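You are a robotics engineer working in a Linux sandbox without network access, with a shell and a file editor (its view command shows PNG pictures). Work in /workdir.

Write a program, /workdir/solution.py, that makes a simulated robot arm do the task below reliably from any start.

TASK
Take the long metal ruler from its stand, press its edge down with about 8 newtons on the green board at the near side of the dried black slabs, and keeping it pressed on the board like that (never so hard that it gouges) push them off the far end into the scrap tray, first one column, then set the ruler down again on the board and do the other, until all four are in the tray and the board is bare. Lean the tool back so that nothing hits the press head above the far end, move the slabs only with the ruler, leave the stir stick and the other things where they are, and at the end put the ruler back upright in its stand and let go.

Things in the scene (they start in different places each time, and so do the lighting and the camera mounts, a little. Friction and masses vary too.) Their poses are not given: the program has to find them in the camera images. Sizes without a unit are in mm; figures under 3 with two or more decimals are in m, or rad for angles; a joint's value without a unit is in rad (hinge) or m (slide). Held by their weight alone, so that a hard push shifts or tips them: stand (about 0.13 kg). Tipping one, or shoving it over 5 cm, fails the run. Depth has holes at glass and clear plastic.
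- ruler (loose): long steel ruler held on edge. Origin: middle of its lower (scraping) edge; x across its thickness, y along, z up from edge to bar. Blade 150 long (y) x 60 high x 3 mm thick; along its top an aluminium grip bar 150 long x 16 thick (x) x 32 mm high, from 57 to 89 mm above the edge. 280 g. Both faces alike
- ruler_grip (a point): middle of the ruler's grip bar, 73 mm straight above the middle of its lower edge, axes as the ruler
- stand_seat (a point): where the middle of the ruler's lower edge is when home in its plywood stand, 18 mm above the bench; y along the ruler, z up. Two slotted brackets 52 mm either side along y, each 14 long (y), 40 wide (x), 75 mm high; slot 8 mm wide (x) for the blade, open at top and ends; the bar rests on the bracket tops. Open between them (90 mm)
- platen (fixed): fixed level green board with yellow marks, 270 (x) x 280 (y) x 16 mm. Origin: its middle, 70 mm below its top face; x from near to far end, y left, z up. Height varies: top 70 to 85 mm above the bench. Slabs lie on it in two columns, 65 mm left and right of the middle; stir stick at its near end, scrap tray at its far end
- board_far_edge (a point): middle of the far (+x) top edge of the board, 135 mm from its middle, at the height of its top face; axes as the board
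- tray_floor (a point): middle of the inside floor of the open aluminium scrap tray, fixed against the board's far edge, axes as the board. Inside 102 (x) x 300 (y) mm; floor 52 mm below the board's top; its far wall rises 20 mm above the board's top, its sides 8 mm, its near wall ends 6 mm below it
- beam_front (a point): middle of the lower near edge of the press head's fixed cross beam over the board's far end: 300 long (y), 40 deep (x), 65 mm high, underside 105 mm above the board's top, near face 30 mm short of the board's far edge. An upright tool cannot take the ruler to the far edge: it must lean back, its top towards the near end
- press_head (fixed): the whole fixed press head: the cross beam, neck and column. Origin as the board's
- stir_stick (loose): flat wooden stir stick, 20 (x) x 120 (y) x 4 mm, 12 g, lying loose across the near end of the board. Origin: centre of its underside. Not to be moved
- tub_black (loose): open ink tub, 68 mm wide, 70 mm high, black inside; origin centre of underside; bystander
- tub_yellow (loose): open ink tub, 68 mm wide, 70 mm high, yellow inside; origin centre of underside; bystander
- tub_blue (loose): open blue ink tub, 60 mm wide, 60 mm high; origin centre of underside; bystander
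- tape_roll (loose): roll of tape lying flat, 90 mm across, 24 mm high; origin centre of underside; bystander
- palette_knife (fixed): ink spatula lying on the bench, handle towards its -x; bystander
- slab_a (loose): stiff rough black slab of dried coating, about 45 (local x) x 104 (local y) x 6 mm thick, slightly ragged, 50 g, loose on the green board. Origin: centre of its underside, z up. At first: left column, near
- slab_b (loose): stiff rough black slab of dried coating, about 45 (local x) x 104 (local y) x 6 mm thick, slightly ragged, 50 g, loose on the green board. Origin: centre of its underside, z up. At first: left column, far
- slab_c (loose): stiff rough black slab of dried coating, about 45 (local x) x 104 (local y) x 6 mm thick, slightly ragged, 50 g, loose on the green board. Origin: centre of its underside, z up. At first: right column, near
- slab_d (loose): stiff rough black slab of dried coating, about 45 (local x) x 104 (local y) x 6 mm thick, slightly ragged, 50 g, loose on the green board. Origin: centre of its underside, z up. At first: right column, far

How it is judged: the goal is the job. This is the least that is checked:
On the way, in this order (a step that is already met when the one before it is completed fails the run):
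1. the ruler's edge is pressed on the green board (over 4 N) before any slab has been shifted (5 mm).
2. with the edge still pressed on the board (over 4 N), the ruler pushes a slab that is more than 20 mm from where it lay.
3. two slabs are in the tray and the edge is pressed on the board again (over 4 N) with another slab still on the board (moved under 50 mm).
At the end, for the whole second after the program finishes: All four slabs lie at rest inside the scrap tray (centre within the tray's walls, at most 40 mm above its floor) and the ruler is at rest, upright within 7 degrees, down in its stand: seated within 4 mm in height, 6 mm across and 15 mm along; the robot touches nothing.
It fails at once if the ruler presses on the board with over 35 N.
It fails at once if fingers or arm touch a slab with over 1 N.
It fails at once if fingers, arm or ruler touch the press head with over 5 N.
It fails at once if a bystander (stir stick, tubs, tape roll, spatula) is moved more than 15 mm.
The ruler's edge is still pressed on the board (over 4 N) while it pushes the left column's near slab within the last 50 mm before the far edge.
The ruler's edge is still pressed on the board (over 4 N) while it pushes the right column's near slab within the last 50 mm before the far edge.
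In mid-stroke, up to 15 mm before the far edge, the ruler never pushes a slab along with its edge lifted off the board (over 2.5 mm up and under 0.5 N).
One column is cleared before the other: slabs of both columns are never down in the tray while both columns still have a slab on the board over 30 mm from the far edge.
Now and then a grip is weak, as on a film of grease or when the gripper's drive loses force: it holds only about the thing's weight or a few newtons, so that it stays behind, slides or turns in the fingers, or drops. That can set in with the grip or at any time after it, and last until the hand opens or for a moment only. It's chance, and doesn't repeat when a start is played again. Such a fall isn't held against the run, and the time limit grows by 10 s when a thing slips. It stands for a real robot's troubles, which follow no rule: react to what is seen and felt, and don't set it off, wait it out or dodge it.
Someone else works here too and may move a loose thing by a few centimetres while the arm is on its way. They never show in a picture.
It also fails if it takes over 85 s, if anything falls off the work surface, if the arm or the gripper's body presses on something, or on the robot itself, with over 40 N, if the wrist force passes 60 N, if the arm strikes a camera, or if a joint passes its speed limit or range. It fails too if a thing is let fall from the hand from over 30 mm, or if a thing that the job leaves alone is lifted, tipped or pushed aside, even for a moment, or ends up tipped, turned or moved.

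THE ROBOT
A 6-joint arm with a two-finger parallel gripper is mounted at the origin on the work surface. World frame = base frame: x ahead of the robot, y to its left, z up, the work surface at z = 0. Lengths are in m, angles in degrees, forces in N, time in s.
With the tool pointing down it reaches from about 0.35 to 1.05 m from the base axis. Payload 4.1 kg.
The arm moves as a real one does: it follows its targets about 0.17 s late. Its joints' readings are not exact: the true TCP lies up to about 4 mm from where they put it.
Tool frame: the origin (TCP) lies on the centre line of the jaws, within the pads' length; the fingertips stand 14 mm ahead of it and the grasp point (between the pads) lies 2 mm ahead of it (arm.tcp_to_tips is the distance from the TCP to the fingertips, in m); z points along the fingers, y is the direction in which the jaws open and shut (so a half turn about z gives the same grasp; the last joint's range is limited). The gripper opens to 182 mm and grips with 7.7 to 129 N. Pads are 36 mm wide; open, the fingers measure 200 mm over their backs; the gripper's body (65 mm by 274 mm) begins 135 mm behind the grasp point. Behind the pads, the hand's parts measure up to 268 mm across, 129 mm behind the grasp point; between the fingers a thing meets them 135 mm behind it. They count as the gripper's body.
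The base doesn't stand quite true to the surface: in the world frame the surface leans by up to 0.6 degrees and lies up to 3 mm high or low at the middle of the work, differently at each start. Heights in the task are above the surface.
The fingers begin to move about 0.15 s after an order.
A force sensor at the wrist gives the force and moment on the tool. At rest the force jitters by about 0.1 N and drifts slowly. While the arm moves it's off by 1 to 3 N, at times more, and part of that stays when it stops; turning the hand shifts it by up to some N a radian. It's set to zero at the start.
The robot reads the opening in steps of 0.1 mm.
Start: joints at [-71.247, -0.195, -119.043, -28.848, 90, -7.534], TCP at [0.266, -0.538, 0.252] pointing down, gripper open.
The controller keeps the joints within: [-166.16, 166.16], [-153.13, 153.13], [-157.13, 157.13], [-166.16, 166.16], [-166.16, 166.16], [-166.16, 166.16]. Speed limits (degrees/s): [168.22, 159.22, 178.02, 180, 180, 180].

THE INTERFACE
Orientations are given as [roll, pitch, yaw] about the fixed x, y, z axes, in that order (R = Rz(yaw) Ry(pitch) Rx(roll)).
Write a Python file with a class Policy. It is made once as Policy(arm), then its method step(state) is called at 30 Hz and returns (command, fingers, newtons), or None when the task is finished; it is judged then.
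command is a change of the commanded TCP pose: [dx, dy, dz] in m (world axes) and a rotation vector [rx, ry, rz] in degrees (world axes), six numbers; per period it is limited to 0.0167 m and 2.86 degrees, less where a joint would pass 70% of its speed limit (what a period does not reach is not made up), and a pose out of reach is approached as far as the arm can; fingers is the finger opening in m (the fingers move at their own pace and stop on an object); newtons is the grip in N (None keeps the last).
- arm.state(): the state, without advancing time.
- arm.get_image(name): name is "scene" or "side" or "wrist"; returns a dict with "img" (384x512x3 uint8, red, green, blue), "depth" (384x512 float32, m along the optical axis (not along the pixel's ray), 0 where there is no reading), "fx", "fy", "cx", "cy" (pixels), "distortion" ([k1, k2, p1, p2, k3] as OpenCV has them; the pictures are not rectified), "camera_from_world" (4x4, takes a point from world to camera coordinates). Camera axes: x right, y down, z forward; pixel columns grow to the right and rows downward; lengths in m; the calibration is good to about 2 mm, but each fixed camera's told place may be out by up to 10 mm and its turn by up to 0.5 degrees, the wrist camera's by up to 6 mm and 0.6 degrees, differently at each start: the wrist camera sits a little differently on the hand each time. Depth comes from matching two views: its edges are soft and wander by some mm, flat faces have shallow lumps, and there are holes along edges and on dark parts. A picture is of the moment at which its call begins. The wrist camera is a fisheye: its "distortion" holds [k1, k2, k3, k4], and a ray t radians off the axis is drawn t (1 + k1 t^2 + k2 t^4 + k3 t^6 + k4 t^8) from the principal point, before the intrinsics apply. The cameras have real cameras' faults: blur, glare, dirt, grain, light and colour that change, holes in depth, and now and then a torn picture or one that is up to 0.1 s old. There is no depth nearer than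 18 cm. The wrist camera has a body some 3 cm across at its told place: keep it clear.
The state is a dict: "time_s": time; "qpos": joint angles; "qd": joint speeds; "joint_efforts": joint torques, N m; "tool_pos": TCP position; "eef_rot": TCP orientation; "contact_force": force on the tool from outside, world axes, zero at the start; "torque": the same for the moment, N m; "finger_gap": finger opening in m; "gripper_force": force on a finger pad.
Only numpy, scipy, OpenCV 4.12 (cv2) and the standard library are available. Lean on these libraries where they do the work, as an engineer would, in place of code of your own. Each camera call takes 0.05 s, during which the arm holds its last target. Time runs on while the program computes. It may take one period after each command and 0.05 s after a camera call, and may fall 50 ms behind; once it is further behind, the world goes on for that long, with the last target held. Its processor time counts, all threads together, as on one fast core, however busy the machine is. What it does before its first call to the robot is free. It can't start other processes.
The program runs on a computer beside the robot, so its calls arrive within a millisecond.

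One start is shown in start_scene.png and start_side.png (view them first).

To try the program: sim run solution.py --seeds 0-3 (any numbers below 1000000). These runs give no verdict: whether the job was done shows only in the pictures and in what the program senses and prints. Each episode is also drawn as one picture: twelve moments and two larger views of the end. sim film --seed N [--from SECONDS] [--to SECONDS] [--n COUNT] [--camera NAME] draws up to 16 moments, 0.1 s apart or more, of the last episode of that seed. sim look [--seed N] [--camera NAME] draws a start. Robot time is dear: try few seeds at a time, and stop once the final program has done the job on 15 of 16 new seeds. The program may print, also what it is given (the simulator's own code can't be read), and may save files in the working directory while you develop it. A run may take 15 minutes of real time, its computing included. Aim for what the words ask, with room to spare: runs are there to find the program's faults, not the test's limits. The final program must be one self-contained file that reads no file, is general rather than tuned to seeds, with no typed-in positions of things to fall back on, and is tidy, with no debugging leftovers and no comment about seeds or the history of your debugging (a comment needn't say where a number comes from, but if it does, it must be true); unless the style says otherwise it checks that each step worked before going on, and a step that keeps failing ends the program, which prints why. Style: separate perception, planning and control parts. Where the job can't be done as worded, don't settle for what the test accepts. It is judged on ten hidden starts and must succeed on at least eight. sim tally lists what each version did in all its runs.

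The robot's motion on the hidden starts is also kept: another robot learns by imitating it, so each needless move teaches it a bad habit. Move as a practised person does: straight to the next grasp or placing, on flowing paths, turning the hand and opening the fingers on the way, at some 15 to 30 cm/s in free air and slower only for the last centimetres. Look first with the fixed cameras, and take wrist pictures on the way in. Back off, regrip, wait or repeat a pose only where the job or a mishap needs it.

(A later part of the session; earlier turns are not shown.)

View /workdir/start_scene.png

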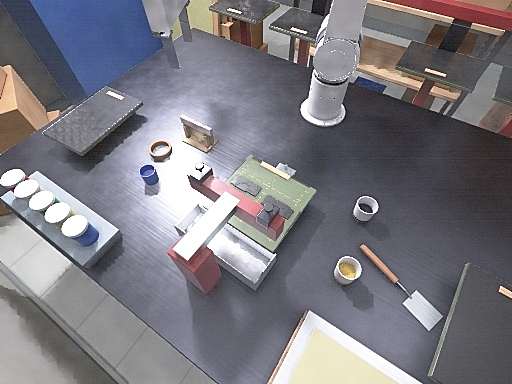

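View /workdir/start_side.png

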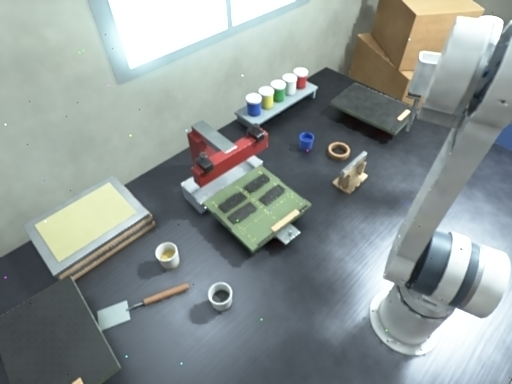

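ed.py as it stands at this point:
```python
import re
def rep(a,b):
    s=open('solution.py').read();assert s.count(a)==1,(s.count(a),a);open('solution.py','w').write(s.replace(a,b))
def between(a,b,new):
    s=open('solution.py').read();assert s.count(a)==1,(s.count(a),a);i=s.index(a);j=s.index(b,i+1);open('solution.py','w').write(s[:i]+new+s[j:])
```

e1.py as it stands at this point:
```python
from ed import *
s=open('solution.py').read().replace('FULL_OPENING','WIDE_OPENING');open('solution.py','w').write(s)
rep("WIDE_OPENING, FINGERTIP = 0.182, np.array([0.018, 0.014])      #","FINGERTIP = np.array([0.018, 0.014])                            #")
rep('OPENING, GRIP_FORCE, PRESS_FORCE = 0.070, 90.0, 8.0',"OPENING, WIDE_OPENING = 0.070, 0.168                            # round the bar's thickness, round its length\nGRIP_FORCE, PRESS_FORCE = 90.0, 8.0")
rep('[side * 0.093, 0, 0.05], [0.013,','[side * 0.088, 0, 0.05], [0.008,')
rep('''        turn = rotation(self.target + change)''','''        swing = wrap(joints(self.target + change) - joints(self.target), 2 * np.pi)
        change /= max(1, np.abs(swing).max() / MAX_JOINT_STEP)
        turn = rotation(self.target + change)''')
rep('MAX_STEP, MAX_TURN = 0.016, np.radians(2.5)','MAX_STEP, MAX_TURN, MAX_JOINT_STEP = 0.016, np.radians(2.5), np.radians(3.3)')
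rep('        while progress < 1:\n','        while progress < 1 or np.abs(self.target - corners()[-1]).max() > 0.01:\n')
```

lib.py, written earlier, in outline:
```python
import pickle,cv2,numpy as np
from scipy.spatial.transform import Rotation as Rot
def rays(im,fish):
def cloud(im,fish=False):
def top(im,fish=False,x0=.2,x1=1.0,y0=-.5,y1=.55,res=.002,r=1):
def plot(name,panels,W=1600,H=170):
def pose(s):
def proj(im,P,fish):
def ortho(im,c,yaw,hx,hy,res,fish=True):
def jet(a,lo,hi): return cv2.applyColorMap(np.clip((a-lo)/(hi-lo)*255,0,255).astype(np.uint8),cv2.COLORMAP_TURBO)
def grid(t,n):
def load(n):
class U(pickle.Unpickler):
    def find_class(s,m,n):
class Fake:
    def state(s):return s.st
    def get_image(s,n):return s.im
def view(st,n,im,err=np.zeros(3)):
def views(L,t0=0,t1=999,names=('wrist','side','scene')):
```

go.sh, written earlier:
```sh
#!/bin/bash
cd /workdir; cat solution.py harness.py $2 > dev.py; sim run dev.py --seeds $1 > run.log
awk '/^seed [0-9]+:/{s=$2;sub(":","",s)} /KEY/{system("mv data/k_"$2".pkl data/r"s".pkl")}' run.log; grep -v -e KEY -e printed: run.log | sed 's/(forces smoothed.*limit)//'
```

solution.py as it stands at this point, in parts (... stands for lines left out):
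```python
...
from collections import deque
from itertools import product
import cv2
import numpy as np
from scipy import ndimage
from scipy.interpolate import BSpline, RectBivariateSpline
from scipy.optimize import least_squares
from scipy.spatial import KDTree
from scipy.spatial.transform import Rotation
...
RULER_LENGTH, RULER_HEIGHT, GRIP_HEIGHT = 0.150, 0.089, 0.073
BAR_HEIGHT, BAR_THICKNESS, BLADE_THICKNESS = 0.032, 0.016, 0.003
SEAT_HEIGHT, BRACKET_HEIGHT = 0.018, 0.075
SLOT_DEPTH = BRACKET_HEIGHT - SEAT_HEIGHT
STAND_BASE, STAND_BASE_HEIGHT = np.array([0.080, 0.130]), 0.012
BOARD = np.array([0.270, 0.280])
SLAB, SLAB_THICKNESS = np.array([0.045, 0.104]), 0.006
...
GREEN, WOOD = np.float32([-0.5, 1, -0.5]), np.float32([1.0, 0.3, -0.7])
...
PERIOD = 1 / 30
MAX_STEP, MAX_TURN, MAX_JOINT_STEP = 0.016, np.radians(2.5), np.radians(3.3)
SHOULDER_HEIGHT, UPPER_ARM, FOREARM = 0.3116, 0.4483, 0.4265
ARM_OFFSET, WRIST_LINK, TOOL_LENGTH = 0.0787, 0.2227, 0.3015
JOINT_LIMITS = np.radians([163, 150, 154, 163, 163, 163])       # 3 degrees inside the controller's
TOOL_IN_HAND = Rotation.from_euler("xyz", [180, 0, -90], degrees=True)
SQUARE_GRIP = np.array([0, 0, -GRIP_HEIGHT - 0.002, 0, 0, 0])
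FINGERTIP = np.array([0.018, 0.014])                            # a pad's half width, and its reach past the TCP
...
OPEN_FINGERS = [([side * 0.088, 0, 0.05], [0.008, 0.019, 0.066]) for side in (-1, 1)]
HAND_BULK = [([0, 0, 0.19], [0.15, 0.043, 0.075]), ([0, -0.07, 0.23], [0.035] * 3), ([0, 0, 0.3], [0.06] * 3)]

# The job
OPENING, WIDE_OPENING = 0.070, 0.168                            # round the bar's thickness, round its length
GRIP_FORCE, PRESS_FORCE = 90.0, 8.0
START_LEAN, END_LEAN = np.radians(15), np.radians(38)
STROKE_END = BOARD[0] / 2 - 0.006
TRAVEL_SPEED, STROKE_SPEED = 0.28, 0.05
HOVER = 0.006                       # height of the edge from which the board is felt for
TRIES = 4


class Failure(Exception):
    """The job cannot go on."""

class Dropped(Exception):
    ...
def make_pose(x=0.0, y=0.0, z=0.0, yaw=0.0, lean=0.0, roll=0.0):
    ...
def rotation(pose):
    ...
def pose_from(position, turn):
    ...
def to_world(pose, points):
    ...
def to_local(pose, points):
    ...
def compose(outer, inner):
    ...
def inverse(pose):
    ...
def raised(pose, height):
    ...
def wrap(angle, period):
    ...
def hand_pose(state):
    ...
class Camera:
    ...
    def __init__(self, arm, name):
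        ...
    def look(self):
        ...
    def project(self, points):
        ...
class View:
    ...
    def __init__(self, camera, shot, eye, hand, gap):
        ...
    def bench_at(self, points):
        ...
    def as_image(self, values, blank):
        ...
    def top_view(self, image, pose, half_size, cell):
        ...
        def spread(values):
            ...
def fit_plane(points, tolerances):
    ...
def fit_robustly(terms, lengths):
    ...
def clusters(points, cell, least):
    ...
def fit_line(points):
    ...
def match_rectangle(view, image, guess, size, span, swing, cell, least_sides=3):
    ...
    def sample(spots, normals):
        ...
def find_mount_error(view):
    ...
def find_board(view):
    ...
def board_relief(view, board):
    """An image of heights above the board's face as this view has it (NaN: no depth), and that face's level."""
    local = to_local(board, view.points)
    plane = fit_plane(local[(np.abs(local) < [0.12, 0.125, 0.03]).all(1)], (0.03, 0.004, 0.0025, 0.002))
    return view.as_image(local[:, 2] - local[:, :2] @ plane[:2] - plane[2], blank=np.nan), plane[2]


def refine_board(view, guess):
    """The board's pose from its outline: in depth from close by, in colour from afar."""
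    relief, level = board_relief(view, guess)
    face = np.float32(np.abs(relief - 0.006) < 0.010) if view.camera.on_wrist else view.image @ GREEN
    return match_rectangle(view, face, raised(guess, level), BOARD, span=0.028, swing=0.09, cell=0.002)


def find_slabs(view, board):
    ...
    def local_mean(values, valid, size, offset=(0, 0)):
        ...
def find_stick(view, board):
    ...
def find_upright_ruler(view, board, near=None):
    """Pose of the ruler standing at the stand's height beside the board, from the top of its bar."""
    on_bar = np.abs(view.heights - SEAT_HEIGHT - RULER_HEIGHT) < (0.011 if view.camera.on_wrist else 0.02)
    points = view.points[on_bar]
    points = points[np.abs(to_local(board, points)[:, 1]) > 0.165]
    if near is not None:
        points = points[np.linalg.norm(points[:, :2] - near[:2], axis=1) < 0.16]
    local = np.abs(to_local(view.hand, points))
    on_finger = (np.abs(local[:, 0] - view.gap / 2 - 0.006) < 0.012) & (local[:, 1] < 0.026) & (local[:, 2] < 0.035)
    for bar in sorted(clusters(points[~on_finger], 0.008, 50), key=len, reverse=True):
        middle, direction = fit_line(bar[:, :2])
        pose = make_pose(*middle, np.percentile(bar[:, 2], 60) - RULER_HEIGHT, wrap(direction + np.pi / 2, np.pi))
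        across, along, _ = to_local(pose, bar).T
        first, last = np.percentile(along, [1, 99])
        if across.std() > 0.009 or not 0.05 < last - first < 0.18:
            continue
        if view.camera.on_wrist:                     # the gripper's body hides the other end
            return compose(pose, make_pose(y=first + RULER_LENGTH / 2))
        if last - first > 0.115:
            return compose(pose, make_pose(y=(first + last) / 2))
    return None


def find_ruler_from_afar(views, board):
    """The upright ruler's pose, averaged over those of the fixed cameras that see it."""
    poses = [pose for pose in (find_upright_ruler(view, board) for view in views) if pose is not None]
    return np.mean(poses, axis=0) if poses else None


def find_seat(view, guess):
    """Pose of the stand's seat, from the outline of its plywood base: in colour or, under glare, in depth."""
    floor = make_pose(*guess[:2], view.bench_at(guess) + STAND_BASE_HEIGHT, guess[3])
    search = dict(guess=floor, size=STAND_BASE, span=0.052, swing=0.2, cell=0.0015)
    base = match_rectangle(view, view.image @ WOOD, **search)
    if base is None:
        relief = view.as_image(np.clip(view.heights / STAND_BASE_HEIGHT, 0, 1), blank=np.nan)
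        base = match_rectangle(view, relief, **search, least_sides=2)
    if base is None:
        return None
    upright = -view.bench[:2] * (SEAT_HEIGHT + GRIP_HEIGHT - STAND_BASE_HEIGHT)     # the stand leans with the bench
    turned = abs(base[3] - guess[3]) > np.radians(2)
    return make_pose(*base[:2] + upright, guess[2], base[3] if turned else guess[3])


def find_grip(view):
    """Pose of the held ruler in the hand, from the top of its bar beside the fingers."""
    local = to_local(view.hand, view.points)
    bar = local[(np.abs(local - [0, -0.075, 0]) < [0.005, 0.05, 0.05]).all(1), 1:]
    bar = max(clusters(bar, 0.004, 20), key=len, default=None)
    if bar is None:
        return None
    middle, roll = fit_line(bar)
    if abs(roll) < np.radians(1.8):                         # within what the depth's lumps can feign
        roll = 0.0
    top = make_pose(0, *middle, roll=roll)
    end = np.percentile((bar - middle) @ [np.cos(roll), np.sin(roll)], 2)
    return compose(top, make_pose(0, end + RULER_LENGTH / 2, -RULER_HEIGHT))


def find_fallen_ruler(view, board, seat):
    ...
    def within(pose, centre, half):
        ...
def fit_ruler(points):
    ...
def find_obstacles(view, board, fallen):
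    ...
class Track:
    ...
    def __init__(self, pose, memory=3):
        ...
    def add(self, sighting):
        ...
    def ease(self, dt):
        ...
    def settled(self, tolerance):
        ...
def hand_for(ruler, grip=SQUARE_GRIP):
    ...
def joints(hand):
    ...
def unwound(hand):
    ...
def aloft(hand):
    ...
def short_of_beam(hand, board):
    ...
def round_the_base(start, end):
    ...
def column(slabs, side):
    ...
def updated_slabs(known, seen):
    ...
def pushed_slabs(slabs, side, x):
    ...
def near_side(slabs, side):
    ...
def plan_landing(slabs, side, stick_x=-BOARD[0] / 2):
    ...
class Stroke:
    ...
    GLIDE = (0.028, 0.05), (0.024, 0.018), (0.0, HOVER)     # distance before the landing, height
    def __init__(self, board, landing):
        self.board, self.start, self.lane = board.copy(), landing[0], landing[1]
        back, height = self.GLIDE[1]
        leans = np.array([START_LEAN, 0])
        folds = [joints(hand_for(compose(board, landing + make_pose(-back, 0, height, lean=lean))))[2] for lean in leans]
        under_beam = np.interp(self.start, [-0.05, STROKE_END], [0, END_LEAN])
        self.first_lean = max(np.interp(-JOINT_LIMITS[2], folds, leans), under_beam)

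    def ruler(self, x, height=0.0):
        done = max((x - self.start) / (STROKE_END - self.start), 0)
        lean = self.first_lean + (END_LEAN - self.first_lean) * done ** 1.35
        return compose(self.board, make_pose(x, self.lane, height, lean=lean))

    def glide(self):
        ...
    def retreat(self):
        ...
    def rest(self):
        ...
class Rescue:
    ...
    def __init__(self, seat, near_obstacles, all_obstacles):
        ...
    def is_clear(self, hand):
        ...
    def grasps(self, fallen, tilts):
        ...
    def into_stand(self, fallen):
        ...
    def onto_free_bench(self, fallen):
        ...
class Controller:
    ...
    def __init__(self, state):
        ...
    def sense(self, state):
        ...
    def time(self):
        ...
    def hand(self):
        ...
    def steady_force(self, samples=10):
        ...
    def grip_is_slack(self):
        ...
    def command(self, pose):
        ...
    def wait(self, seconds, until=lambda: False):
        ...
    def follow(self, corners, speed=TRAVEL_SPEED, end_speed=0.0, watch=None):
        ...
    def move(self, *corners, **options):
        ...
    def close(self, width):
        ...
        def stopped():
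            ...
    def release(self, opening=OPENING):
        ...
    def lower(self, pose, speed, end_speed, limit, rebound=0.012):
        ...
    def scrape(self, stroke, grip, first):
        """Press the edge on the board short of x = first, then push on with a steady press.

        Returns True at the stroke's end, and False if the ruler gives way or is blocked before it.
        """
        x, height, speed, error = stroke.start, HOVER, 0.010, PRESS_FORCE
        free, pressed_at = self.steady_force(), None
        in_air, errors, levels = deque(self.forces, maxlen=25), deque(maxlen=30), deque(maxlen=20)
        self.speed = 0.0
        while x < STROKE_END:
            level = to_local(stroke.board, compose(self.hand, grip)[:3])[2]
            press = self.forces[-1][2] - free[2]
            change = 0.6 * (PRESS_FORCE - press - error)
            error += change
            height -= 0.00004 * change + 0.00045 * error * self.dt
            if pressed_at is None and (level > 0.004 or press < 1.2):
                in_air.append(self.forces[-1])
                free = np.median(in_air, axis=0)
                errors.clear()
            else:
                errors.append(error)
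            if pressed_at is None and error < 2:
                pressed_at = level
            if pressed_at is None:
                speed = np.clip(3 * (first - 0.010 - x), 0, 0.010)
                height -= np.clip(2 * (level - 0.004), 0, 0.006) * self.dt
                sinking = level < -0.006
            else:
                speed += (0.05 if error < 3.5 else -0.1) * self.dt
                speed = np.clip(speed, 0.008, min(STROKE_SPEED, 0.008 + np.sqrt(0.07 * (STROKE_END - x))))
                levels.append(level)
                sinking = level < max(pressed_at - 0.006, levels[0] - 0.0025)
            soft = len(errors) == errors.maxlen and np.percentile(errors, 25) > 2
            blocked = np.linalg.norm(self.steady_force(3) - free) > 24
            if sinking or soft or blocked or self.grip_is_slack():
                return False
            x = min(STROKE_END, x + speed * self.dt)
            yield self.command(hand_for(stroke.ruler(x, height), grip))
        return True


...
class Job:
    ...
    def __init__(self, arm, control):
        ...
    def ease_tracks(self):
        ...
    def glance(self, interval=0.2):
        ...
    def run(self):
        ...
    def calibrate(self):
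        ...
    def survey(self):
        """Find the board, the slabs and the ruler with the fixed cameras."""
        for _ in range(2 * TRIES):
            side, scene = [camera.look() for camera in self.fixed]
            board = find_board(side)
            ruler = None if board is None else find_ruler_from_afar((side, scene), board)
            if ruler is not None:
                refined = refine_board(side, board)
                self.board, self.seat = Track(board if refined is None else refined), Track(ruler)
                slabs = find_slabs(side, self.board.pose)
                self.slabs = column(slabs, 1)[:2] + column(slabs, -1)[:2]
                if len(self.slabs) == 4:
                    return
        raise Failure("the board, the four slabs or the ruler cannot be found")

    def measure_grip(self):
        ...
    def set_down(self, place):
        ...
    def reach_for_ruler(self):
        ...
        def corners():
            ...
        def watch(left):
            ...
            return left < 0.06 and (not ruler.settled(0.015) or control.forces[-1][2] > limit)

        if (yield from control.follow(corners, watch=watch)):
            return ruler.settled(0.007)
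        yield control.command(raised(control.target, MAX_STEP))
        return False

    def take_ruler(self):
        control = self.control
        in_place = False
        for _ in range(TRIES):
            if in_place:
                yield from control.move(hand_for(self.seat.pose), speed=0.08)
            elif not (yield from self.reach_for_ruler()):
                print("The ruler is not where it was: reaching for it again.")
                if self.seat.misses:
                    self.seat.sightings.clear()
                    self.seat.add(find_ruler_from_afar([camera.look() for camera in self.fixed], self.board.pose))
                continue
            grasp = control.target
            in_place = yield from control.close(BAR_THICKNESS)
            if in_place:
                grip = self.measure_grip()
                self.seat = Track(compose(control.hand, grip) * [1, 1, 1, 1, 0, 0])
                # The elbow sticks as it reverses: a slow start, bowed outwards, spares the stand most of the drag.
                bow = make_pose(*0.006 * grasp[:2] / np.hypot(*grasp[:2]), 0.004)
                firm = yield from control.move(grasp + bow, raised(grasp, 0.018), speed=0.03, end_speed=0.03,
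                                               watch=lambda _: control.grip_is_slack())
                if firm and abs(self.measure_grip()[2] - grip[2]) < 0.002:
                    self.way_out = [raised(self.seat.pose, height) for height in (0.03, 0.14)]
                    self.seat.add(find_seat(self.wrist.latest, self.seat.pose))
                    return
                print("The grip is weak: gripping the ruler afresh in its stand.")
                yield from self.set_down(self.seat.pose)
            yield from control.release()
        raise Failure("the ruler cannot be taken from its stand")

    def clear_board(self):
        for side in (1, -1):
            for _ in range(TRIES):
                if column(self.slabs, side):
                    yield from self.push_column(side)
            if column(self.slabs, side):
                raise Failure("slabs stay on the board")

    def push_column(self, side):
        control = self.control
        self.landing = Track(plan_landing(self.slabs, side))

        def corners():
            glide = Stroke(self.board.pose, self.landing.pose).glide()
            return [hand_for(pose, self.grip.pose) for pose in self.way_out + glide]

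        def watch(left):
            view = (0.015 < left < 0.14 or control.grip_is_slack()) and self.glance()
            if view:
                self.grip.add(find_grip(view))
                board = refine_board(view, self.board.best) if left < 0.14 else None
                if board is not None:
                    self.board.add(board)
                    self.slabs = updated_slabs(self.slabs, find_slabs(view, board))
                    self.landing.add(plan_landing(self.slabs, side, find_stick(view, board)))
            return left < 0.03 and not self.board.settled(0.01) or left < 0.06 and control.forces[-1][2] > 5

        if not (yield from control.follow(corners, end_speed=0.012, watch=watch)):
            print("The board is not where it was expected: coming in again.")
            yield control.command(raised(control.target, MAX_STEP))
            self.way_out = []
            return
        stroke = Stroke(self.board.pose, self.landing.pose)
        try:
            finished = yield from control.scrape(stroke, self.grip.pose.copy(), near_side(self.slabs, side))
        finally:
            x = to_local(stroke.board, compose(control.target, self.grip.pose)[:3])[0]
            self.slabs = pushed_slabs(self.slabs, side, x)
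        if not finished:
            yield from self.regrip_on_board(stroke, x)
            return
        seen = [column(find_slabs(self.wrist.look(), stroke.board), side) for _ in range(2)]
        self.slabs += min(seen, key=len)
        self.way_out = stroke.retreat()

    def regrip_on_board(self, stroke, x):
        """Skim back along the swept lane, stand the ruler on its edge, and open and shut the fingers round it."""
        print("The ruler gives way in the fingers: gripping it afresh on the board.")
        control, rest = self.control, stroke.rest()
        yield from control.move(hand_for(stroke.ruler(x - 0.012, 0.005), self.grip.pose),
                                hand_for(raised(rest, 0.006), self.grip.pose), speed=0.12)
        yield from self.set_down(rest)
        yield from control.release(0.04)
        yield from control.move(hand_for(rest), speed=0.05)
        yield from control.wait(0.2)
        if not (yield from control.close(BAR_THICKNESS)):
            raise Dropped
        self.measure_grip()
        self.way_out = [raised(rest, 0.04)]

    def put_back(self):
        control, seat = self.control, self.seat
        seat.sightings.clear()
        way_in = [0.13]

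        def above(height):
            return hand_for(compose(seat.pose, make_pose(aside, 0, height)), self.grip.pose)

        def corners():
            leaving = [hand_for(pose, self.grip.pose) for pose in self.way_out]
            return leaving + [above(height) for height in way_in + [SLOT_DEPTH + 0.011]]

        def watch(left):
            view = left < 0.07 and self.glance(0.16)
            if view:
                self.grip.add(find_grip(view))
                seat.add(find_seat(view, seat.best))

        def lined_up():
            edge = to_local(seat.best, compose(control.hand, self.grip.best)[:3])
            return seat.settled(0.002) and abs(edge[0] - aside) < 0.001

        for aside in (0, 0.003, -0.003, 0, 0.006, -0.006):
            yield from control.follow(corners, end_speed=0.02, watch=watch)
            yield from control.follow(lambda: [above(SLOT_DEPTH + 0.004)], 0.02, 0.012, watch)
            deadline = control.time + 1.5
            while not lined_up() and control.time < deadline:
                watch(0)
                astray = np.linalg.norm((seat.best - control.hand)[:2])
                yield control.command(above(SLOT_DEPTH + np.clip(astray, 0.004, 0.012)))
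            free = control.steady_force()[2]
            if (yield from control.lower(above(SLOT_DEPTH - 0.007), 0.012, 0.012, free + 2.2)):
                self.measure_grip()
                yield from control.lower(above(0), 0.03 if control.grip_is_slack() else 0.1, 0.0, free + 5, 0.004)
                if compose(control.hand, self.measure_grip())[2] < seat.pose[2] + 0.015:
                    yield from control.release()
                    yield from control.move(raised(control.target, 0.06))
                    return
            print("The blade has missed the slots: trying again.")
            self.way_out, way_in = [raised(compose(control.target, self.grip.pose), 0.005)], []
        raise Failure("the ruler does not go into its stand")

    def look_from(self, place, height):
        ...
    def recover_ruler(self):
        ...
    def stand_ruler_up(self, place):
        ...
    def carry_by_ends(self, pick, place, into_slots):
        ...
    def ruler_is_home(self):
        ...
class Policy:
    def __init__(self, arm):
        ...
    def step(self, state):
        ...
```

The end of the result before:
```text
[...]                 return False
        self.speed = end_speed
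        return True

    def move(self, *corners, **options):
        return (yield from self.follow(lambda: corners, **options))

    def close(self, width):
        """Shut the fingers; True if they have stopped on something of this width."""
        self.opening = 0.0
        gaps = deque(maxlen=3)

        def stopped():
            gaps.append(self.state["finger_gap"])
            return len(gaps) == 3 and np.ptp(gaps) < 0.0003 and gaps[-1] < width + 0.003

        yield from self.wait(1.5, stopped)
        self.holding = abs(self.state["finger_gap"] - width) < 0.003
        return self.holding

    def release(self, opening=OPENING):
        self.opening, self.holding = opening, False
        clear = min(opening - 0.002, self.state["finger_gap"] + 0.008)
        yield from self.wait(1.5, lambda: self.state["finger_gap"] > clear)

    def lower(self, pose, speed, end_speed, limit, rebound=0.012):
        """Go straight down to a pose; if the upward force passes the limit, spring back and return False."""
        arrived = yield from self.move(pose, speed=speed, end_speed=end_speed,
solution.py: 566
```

```bash
cd /workdir; cat > e1.py <<'E'
from ed import *
rep('''    turned = abs(base[3] - guess[3]) > np.radians(2)
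    return make_pose(*base[:2] + upright, guess[2], base[3] if turned else guess[3])''','''    moved = np.linalg.norm((base - guess)[:2]) > 0.006                              # if not, it has not turned either
    return make_pose(*base[:2] + upright, guess[2], base[3] if moved else guess[3])''')
rep('''        way_in = [0.13]
''','''        left_at, way_in = seat.best, [0.13]
''')
rep('seat.add(find_seat(view, seat.best))','seat.add(find_seat(view, left_at))')
rep('''                self.board, self.seat = Track(board if refined is None else refined), Track(ruler)
                slabs = find_slabs(side, self.board.pose)
''','''                board = board if refined is None else refined
                slabs = find_slabs(side, board)
                self.board, self.seat = Track(raised(board, -side.bench_at(board))), Track(ruler)
''')
rep('return np.mean(poses, axis=0) if poses else None','''if not poses:
        return None
    x, y, _, yaw = np.mean(poses, axis=0)[:4]
    return make_pose(x, y, SEAT_HEIGHT, yaw)''')
rep("on_wrist:                     # the gripper's","on_wrist:                            # the gripper's")
rep('''        folds = [joints(hand_for(compose(board, landing + make_pose(-back, 0, height, lean=lean))))[2] for lean in leans]''','''        nearest = [compose(board, landing + make_pose(-back, 0, height, lean=lean)) for lean in leans]
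        folds = [joints(hand_for(pose))[2] for pose in nearest]''')
rep('''stroke.rest()
''','''stroke.rest()
''')
rep('''    def take_ruler(self):
''','''    def take_ruler(self):
        """Grip the bar and lift it a little, to see that the ruler comes along."""
''')
rep('''    def push_column(self, side):
''','''    def push_column(self, side):
        """One go at the left (1) or right (-1) column; what is still on the board afterwards stays in self.slabs."""
''')
rep('''    def put_back(self):
''','''    def put_back(self):
        """Line the blade up with the slots, feel it in (a little to either side after a miss), and let go."""
''')
rep('height -= 0.00004 * change + 0.00045 * error * self.dt','height -= PRESS_GAIN * change + PRESS_RATE * error * self.dt')
rep('HOVER = 0.006                       # height','PRESS_GAIN, PRESS_RATE = 0.00004, 0.00045                       # m, and m/s, for each newton the press is short\nHOVER = 0.006                                                   # height')
E
python3 e1.py; python3 - <<'E'
from lib import *
G=[]
for n in(0,1,2,4,5,6,7,8,9,10,38,39,34):
    g=np.array([ff(e[4]) for e in load(n) if e[0]=='call' and e[2]=='find_grip' and e[4] is not None]);G.append(g-np.median(g,0))
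G=np.vstack(G);print(len(G),G.min(0),G.max(0),(G[:,5]!=0).sum())
E
./go.sh 100-107 | grep -v drawn; python3 sm.py $(seq 100 107)
```

View /workdir/m.png

View /workdir/m2.png

```text
239 [  0.  -2. -53.   0.  -0.   0.] [ 0.   2.9  1.5  0.  -0.   1.8] 1
seed 100: ran (27.92 s)
  peaks : {'wrist_N': 11.04, 'joint_speed': 0.37}
seed 101: ran (27.92 s)
  peaks : {'wrist_N': 11.46, 'joint_speed': 0.35}
seed 102: ran (36.88 s)
  peaks : {'wrist_N': 16.94, 'joint_speed': 0.44}
    The grip is weak: gripping the ruler afresh in its stand.
    The ruler gives way in the fingers: gripping it afresh on the board.
seed 103: ran (30.35 s)
  peaks : {'wrist_N': 11.5, 'joint_speed': 0.36}
seed 104: ran (27.82 s)
  peaks : {'wrist_N': 9.74, 'joint_speed': 0.37}
seed 105: ran (29.48 s)
  peaks : {'wrist_N': 11.18, 'joint_speed': 0.31}
seed 106: ran (28.38 s)
  peaks : {'wrist_N': 14.61, 'joint_speed': 0.4}
seed 107: ran (28.02 s)
  peaks : {'wrist_N': 9.83, 'joint_speed': 0.37}
8 run
== 100 T 26.5 q3min -152 q6max 104 none: {'upright_ruler': '0/7', 'e_board': '1/8', 'seat': '0/8', 'grip': '0/18'}
   stroke: land 1.8s x-45 z0.2  F 2.2/8.4/11.8 peak 11.8 |Fx| 6.9 y 79..80 xmax 128.7 far edge seen 135.0
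   stroke: land 1.7s x-43 z1.3  F 6.2/8.3/10.4 peak 10.4 |Fx| 6.3 y -67..-66 xmax 128.8 far edge seen 0.0
   seat x vs start [-0.3, 0.1, 3.3, 0.0, -0.6, -0.5, 0.0, -0.8] final ruler in seat [0.3 0.3 0.2] fixed cam vs grasp [  3.   1. -14.]
== 101 T 26.5 q3min -150 q6max 86 none: {'upright_ruler': '0/7', 'e_board': '0/8', 'seat': '0/8', 'grip': '0/18'}
   stroke: land 2.1s x-45 z-0.4  F 7.4/9.5/11.1 peak 11.1 |Fx| 4.8 y 74..76 xmax 129.1 far edge seen 137.0
   stroke: land 1.5s x-50 z1.6  F 7.7/9.6/11.1 peak 11.1 |Fx| 4.6 y -69..-67 xmax 128.8 far edge seen 0.0
   seat x vs start [-1.0, 0.6, 2.7, -0.8, -0.5, -1.1, -0.7, -1.1] final ruler in seat [-0.7  2.7 -0.5] fixed cam vs grasp [ -1. -11.  -8.]
== 102 T 35.5 q3min -153 q6max 96 none: {'upright_ruler': '0/7', 'e_board': '0/12', 'seat': '0/8', 'grip': '0/26'}
   stroke: land 1.9s x-42 z-1.1  F 6.7/9.4/12.2 peak 12.2 |Fx| 7.8 y 73..74 xmax 82.7 far edge seen 134.5
   stroke: land 1.6s x56 z1.9  F 7.0/10.5/12.7 peak 12.7 |Fx| 8.5 y 70..73 xmax 128.4 far edge seen 137.0
   stroke: land 1.8s x-44 z1.3  F 6.8/9.2/11.0 peak 11.0 |Fx| 7.4 y -65..-65 xmax 128.4 far edge seen 0.0
   seat x vs start [0.3, 1.9, -0.4, -0.3, -0.2, -0.0, 0.1, -0.3] final ruler in seat [ 0.1  0.9 -0.2] fixed cam vs grasp [ -3. -11.   0.]
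== 103 T 28.9 q3min -153 q6max 133 none: {'upright_ruler': '0/7', 'e_board': '0/8', 'seat': '0/8', 'grip': '0/18'}
   stroke: land 1.8s x-47 z0.5  F 7.7/9.6/11.3 peak 11.3 |Fx| 5.7 y 74..75 xmax 128.8 far edge seen 135.5
   stroke: land 1.7s x-52 z1.0  F 7.9/9.3/11.1 peak 11.1 |Fx| 6.3 y -65..-64 xmax 128.6 far edge seen 0.0
   seat x vs start [-1.2, 0.8, -1.8, -1.6, -0.8, -1.3, -1.2, -1.4] final ruler in seat [-0.1 -0.7  0.1] fixed cam vs grasp [-14.   7.  -2.]
== 104 T 26.4 q3min -153 q6max 101 none: {'upright_ruler': '0/7', 'e_board': '0/8', 'seat': '0/8', 'grip': '0/18'}
   stroke: land 1.7s x-45 z0.8  F 5.5/8.7/10.1 peak 10.1 |Fx| 6.0 y 75..76 xmax 128.7 far edge seen 138.5
   stroke: land 1.6s x-47 z1.5  F 6.9/8.6/10.4 peak 10.4 |Fx| 6.2 y -67..-66 xmax 128.7 far edge seen 0.0
   seat x vs start [-1.2, 1.4, 1.6, -1.2, -1.1, -0.9, -1.1, -1.2] final ruler in seat [-0.9  1.1  0.2] fixed cam vs grasp [ -9.  -8. -10.]
== 105 T 28.1 q3min -152 q6max 115 none: {'upright_ruler': '0/7', 'e_board': '0/8', 'seat': '0/8', 'grip': '0/18'}
   stroke: land 1.8s x-46 z0.6  F 5.0/8.5/10.1 peak 10.1 |Fx| 5.9 y 74..78 xmax 128.4 far edge seen 134.5
   stroke: land 1.5s x-47 z1.7  F 6.1/8.6/11.6 peak 11.6 |Fx| 6.0 y -70..-66 xmax 128.7 far edge seen 0.0
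   seat x vs start [-1.6, -1.4, -3.1, -2.6, -1.4, -1.6, -1.8, -1.3] final ruler in seat [ 0.3 -0.9  0. ] fixed cam vs grasp [-9. -8. -7.]
== 106 T 27.0 q3min -150 q6max 86 none: {'upright_ruler': '0/7', 'e_board': '0/8', 'seat': '0/8', 'grip': '0/18'}
   stroke: land 2.1s x-41 z-0.8  F 5.7/9.1/11.3 peak 11.3 |Fx| 6.4 y 69..71 xmax 128.5 far edge seen 135.5
   stroke: land 2.3s x-49 z-1.1  F 3.2/9.1/21.6 peak 21.6 |Fx| 11.8 y -68..-66 xmax 128.4 far edge seen 0.0
   seat x vs start [0.7, 1.3, -1.1, 1.0, 1.4, 1.2, 1.0, 0.4] final ruler in seat [ 1.6 -0.9  0.1] fixed cam vs grasp [  2. -10. -11.]
== 107 T 26.6 q3min -152 q6max 84 none: {'upright_ruler': '0/7', 'e_board': '0/8', 'seat': '0/8', 'grip': '0/18'}
   stroke: land 2.1s x-47 z-0.7  F 7.2/8.6/9.9 peak 9.9 |Fx| 5.6 y 74..74 xmax 128.9 far edge seen 136.0
   stroke: land 1.4s x-52 z1.5  F 6.6/8.7/10.6 peak 10.6 |Fx| 5.5 y -70..-68 xmax 128.6 far edge seen 0.0
   seat x vs start [-0.8, 3.0, 2.7, -0.6, -0.4, -0.5, -0.5, -0.8] final ruler in seat [ 1.  -2.  -0.3] fixed cam vs grasp [-1.  7. -6.]
```

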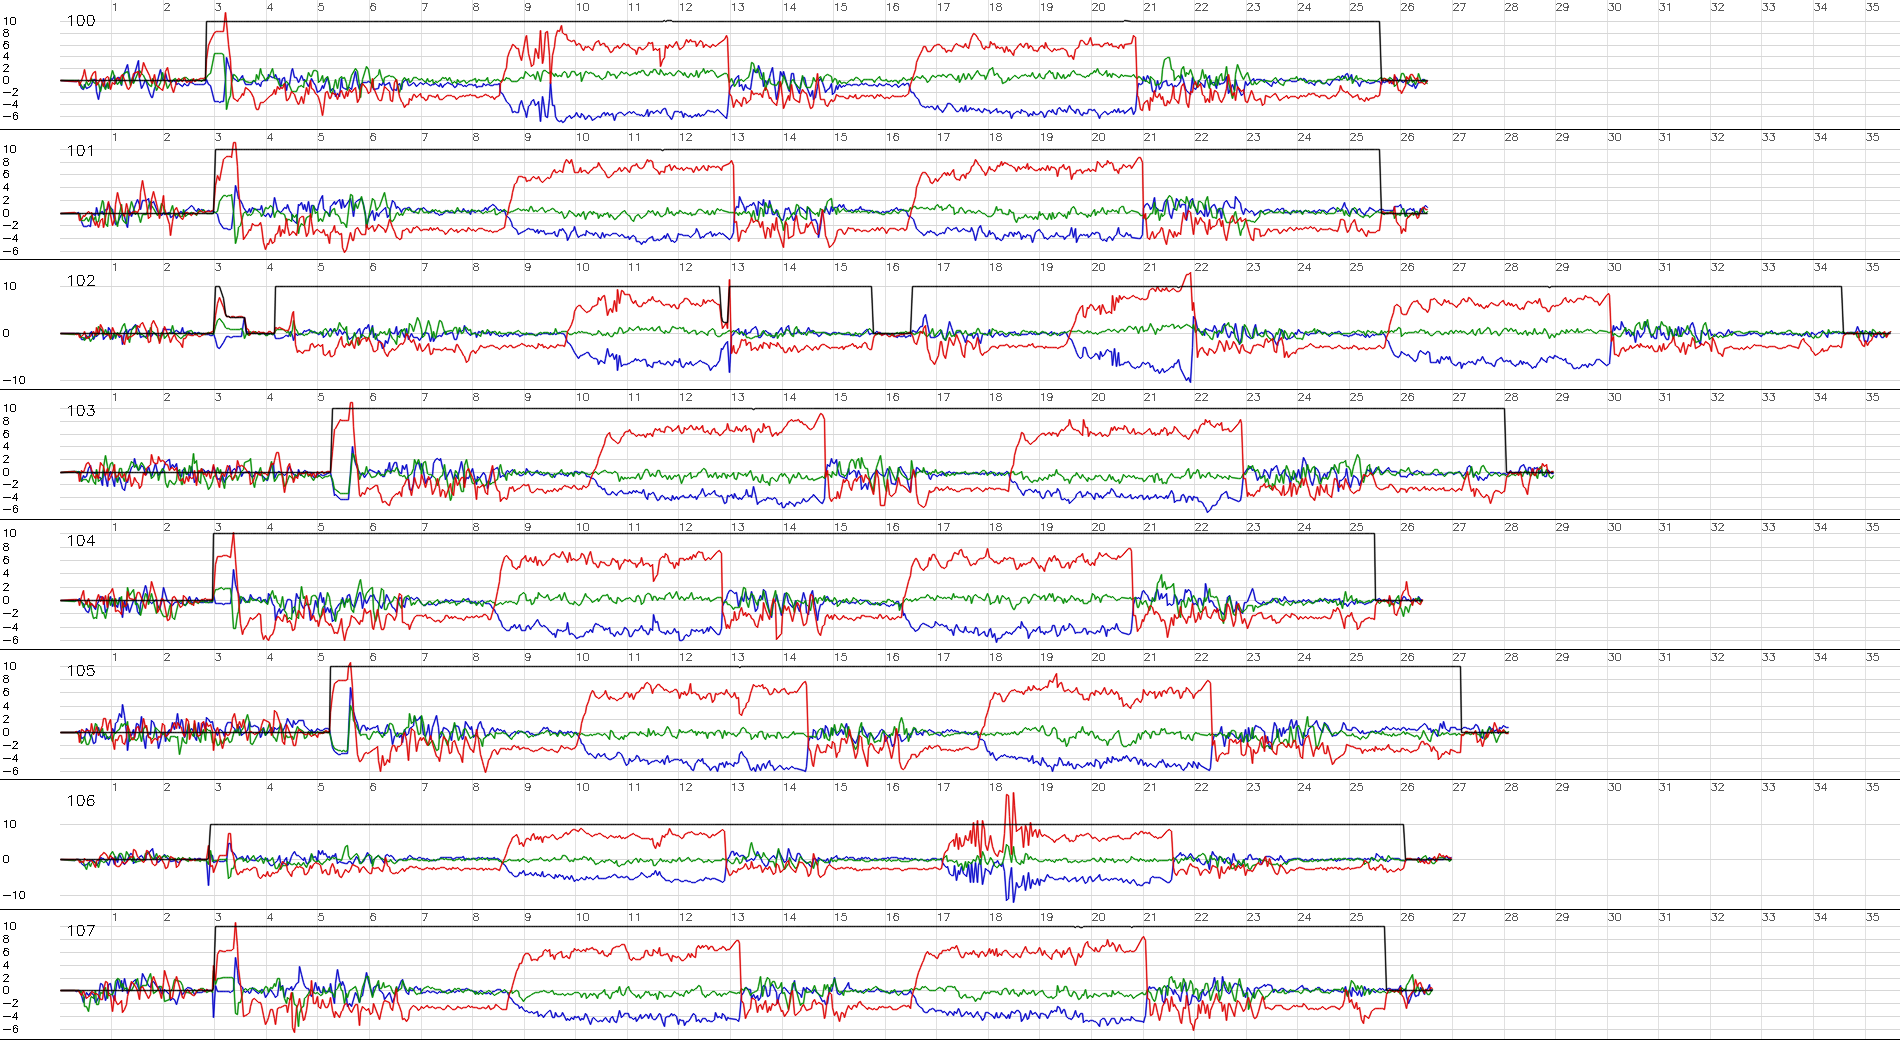

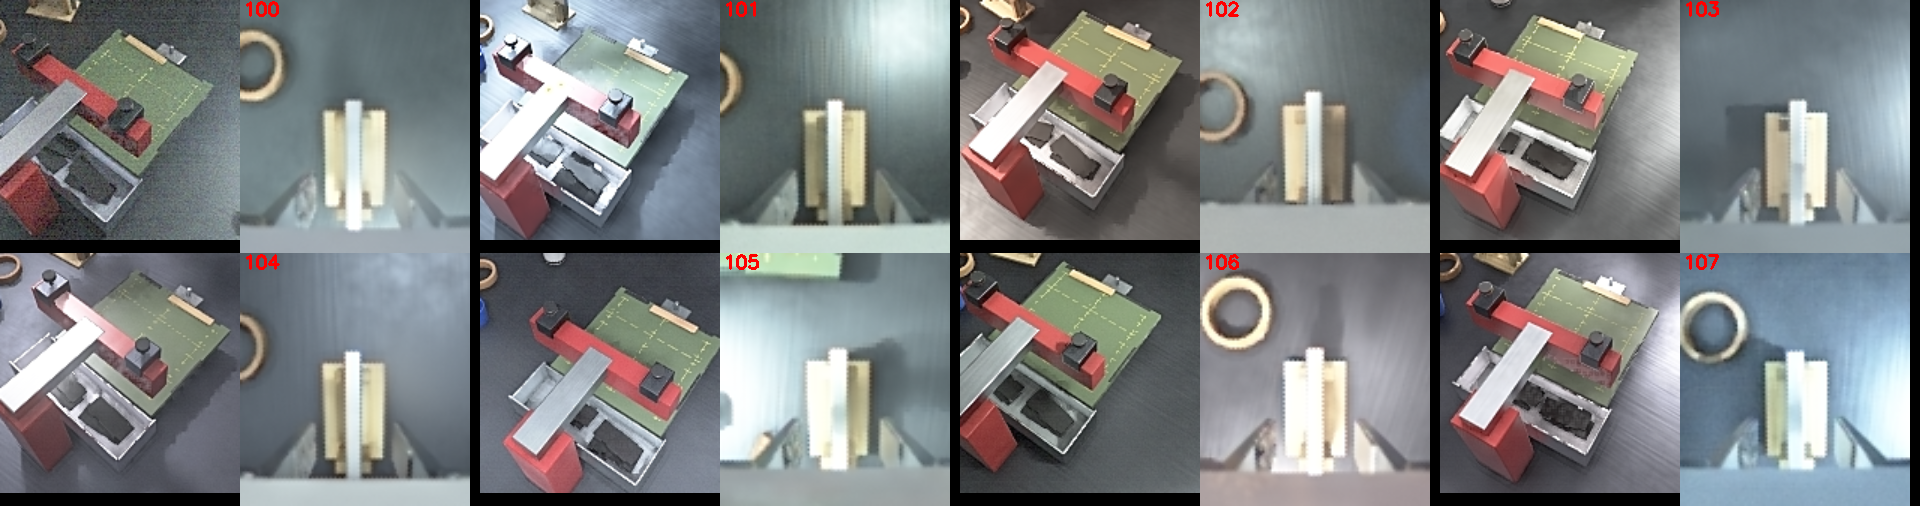

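```bash
cd /workdir; cat > e1.py <<'E'
from ed import *
rep('np.radians(1.8)','np.radians(2.2)')
rep('''        return compose(self.board, make_pose(x, self.lane, height, lean=lean))''','''        heel = BLADE_THICKNESS / 2 * np.sin(lean)           # a leaning blade rides on its rear corner
        return compose(self.board, make_pose(x, self.lane, height + heel, lean=lean))''')
E
python3 e1.py; python3 - <<'E'
from lib import *
import solution as S
Y=np.arange(-.15,.151,.01)
P=np.array([[.105,y,z] for y in Y for z in(.105,.17)]+[[x,s*y,z] for s in(1,-1) for y in(.085,.105,.125) for x,z in((.098,.188),(.098,.15),(.112,.217),(.138,.217))])
for n in range(100,108):
    L=load(n);B=np.median([e[4] for e in L if e[0]=='call' and e[2]=='refine_board' and e[3]=='wrist' and e[4] is not None],0);D=[]
    for e in L:
        if e[0]=='st':
            Q=S.to_local(S.hand_pose(e[1]),S.to_world(B,P));D.append([np.linalg.norm(np.maximum(abs(Q-c)-h,0),axis=1).min() for c,h in(([0,0,.056],[.022,.018,.071]),([0,0,.19],[.137,.033,.063]),([0,0,-.03],[.008,.075,.045]))])
    print(n,'clearance fingers/body/ruler',(np.min(D,0)*1e3).round())
E
sim run solution.py --seeds 200-215 > final.log; grep -v -e drawn -e printed final.log | sed 's/(forces smoothed.*limit)//'
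for s in $(seq 200 215); do T=$(grep "^seed $s:" final.log | grep -o '([0-9.]*' | head -1 | tr -d '('); sim film --seed $s --from 0 --to $T --n 2 --camera scene; done | awk '{print $2}' > parts.txt
python3 - <<'E'
from lib import *
t=[cv2.imread(p.strip()) for p in open('parts.txt')];print(t[0].shape)
import glob
f=[cv2.putText(cv2.imread(sorted(glob.glob(f'pics/film_*_{s}.png'))[-1])[790:940,210:390].repeat(2,0).repeat(2,1),str(s),(5,20),0,.7,(0,0,255),2) for s in range(200,216)]
cv2.imwrite('m2.png',grid(f,6));cv2.imwrite('m.png',grid(t,3))
E
```

View /workdir/m.png

View /workdir/m2.png

```text
100 clearance fingers/body/ruler [22. 20. 36.]
101 clearance fingers/body/ruler [21. 23. 35.]
102 clearance fingers/body/ruler [20. 21. 34.]
103 clearance fingers/body/ruler [21. 23. 35.]
104 clearance fingers/body/ruler [21. 22. 35.]
105 clearance fingers/body/ruler [22. 22. 36.]
106 clearance fingers/body/ruler [22. 21. 36.]
107 clearance fingers/body/ruler [22. 22. 36.]
seed 200: ran (28.23 s)
  peaks : {'wrist_N': 11.51, 'joint_speed': 0.38}
seed 201: ran (27.9 s)
  peaks : {'wrist_N': 13.64, 'joint_speed': 0.34}
seed 202: ran (27.53 s)
  peaks : {'wrist_N': 9.17, 'joint_speed': 0.38}
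seed 203: ran (27.8 s)
  peaks : {'wrist_N': 10.96, 'joint_speed': 0.37}
seed 204: ran (28.77 s)
  peaks : {'wrist_N': 10.18, 'joint_speed': 0.37}
seed 205: ran (32.13 s)
  peaks : {'wrist_N': 12.18, 'joint_speed': 0.3}
    The grip is weak: gripping the ruler afresh in its stand.
seed 206: ran (27.8 s)
  peaks : {'wrist_N': 11.03, 'joint_speed': 0.35}
seed 207: ran (28.1 s)
  peaks : {'wrist_N': 10.48, 'joint_speed': 0.4}
seed 208: ran (28.6 s)
  peaks : {'wrist_N': 10.83, 'joint_speed': 0.35}
seed 209: ran (34.07 s)
  peaks : {'wrist_N': 12.39, 'joint_speed': 0.33}
    The grip is weak: gripping the ruler afresh in its stand.
    The grip is weak: gripping the ruler afresh in its stand.
seed 210: ran (29.33 s)
  peaks : {'wrist_N': 12.12, 'joint_speed': 0.31}
seed 211: ran (30.53 s)
  peaks : {'wrist_N': 11.41, 'joint_speed': 0.34}
seed 212: ran (30.23 s)
  peaks : {'wrist_N': 11.71, 'joint_speed': 0.35}
seed 213: ran (28.47 s)
  peaks : {'wrist_N': 10.57, 'joint_speed': 0.38}
seed 214: ran (30.07 s)
  peaks : {'wrist_N': 11.81, 'joint_speed': 0.37}
seed 215: ran (27.13 s)
  peaks : {'wrist_N': 11.62, 'joint_speed': 0.35}
16 run
(450, 1200, 3)
```

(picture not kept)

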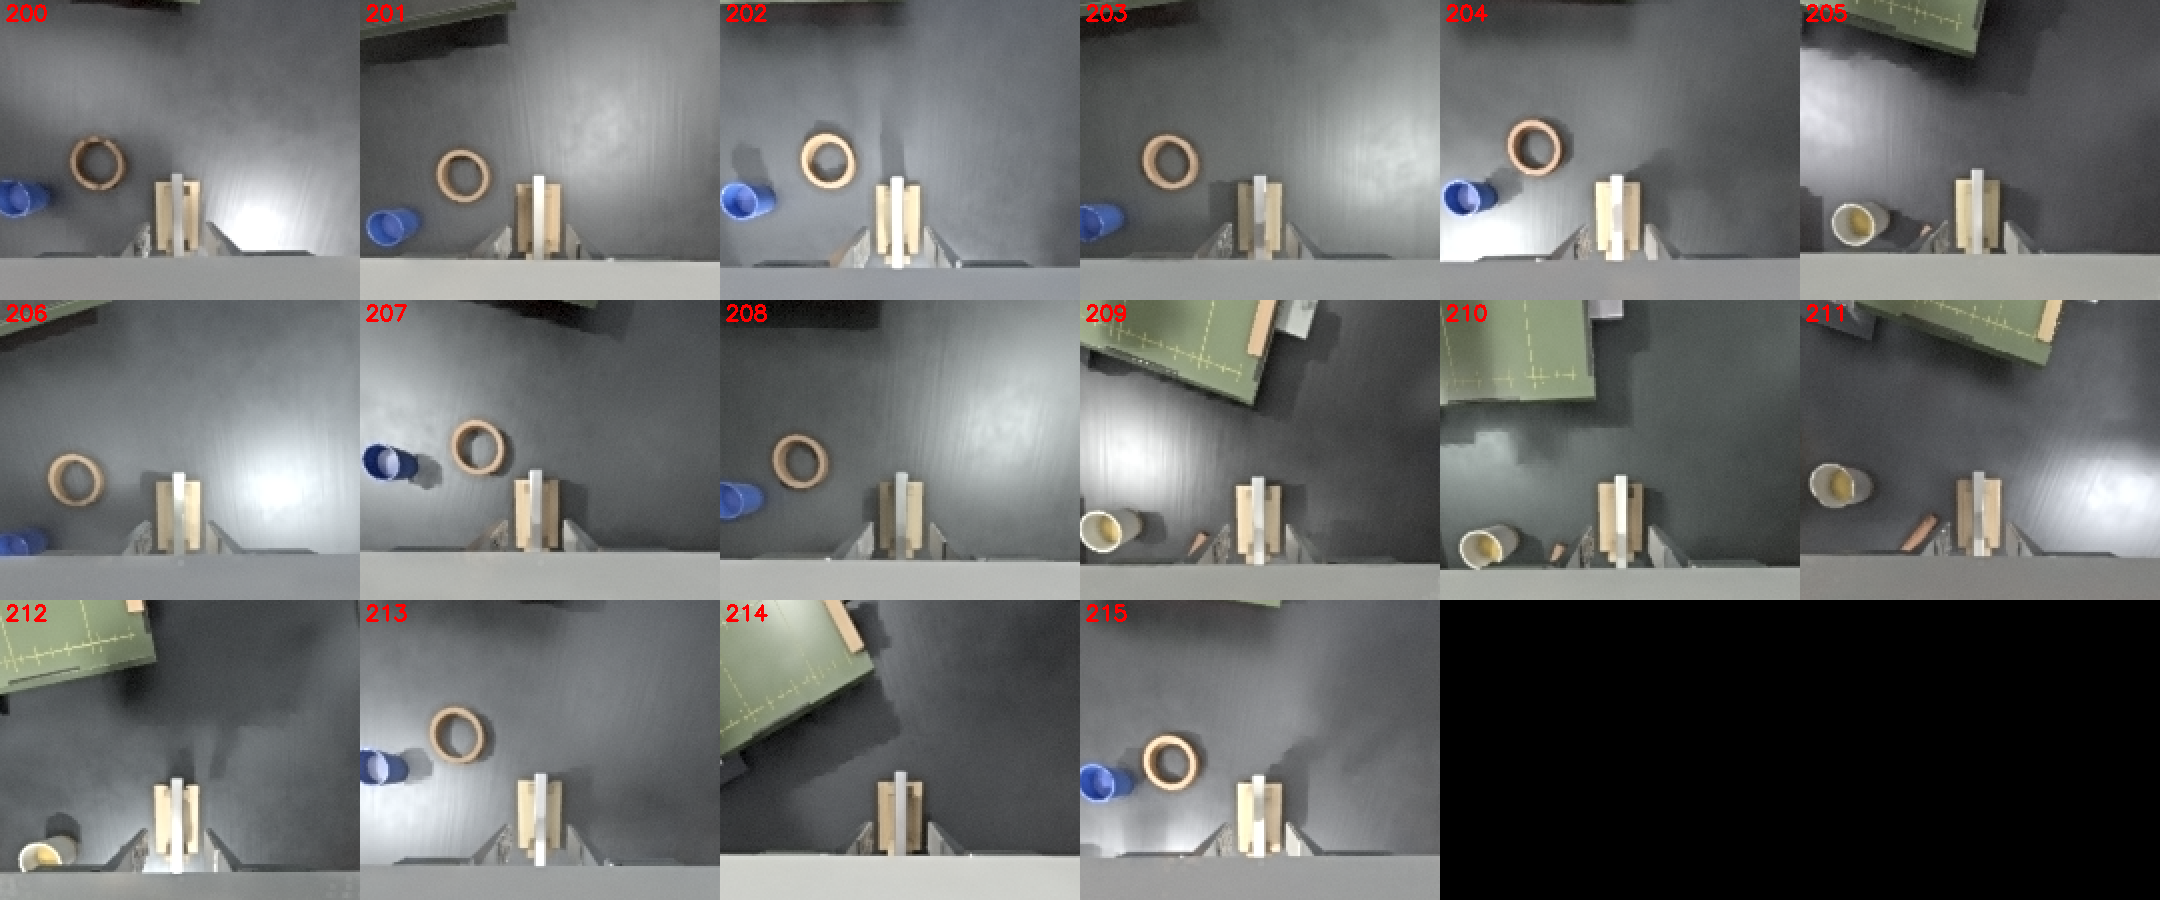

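```bash
cd /workdir && python3 -m py_compile solution.py && wc -l solution.py && sim tally | tail -30
```

```text
1134 solution.py
versions 1-12: 68 runs
version 13, dev.py: 1 runs, on seeds 15; peak wrist force 12 N, highest fall 95 mm, largest shift of a thing to be left alone 6 mm
version 14, dev.py: 1 runs, on seeds 15; peak wrist force 11 N, highest fall 95 mm, largest shift of a thing to be left alone 3 mm
version 15, dev.py: 1 runs, on seeds 23; peak wrist force 12 N, highest fall 82 mm, largest shift of a thing to be left alone 0 mm
version 16, dev.py: 1 runs, on seeds 25; peak wrist force 50 N, highest fall 275 mm, largest shift of a thing to be left alone 14 mm
version 17, dev.py: 1 runs, on seeds 28; peak wrist force 14 N, highest fall 8 mm, largest shift of a thing to be left alone 0 mm
version 18, dev.py: 2 runs, on seeds 38-39; peak wrist force 11 N, highest fall 8 mm, largest shift of a thing to be left alone 0 mm
version 19, dev.py: 1 runs, on seeds 23; peak wrist force 20 N, highest fall 82 mm, largest shift of a thing to be left alone 0 mm
version 20, dev.py: 1 runs, on seeds 27; peak wrist force 11 N, highest fall 18 mm, largest shift of a thing to be left alone 0 mm
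version 21, dev.py: 1 runs, on seeds 34; peak wrist force 11 N, highest fall 14 mm, largest shift of a thing to be left alone 0 mm
version 22, dev.py: 1 runs, on seeds 41; peak wrist force 10 N, highest fall 112 mm, largest shift of a thing to be left alone 0 mm
version 23, dev.py: 8 runs, on seeds 100-107; peak wrist force 17 N, highest fall 15 mm, largest shift of a thing to be left alone 0 mm
version 24, solution.py as it stands: 16 runs, on seeds 200-215; peak wrist force 14 N, highest fall 14 mm, largest shift of a thing to be left alone 0 mm
```

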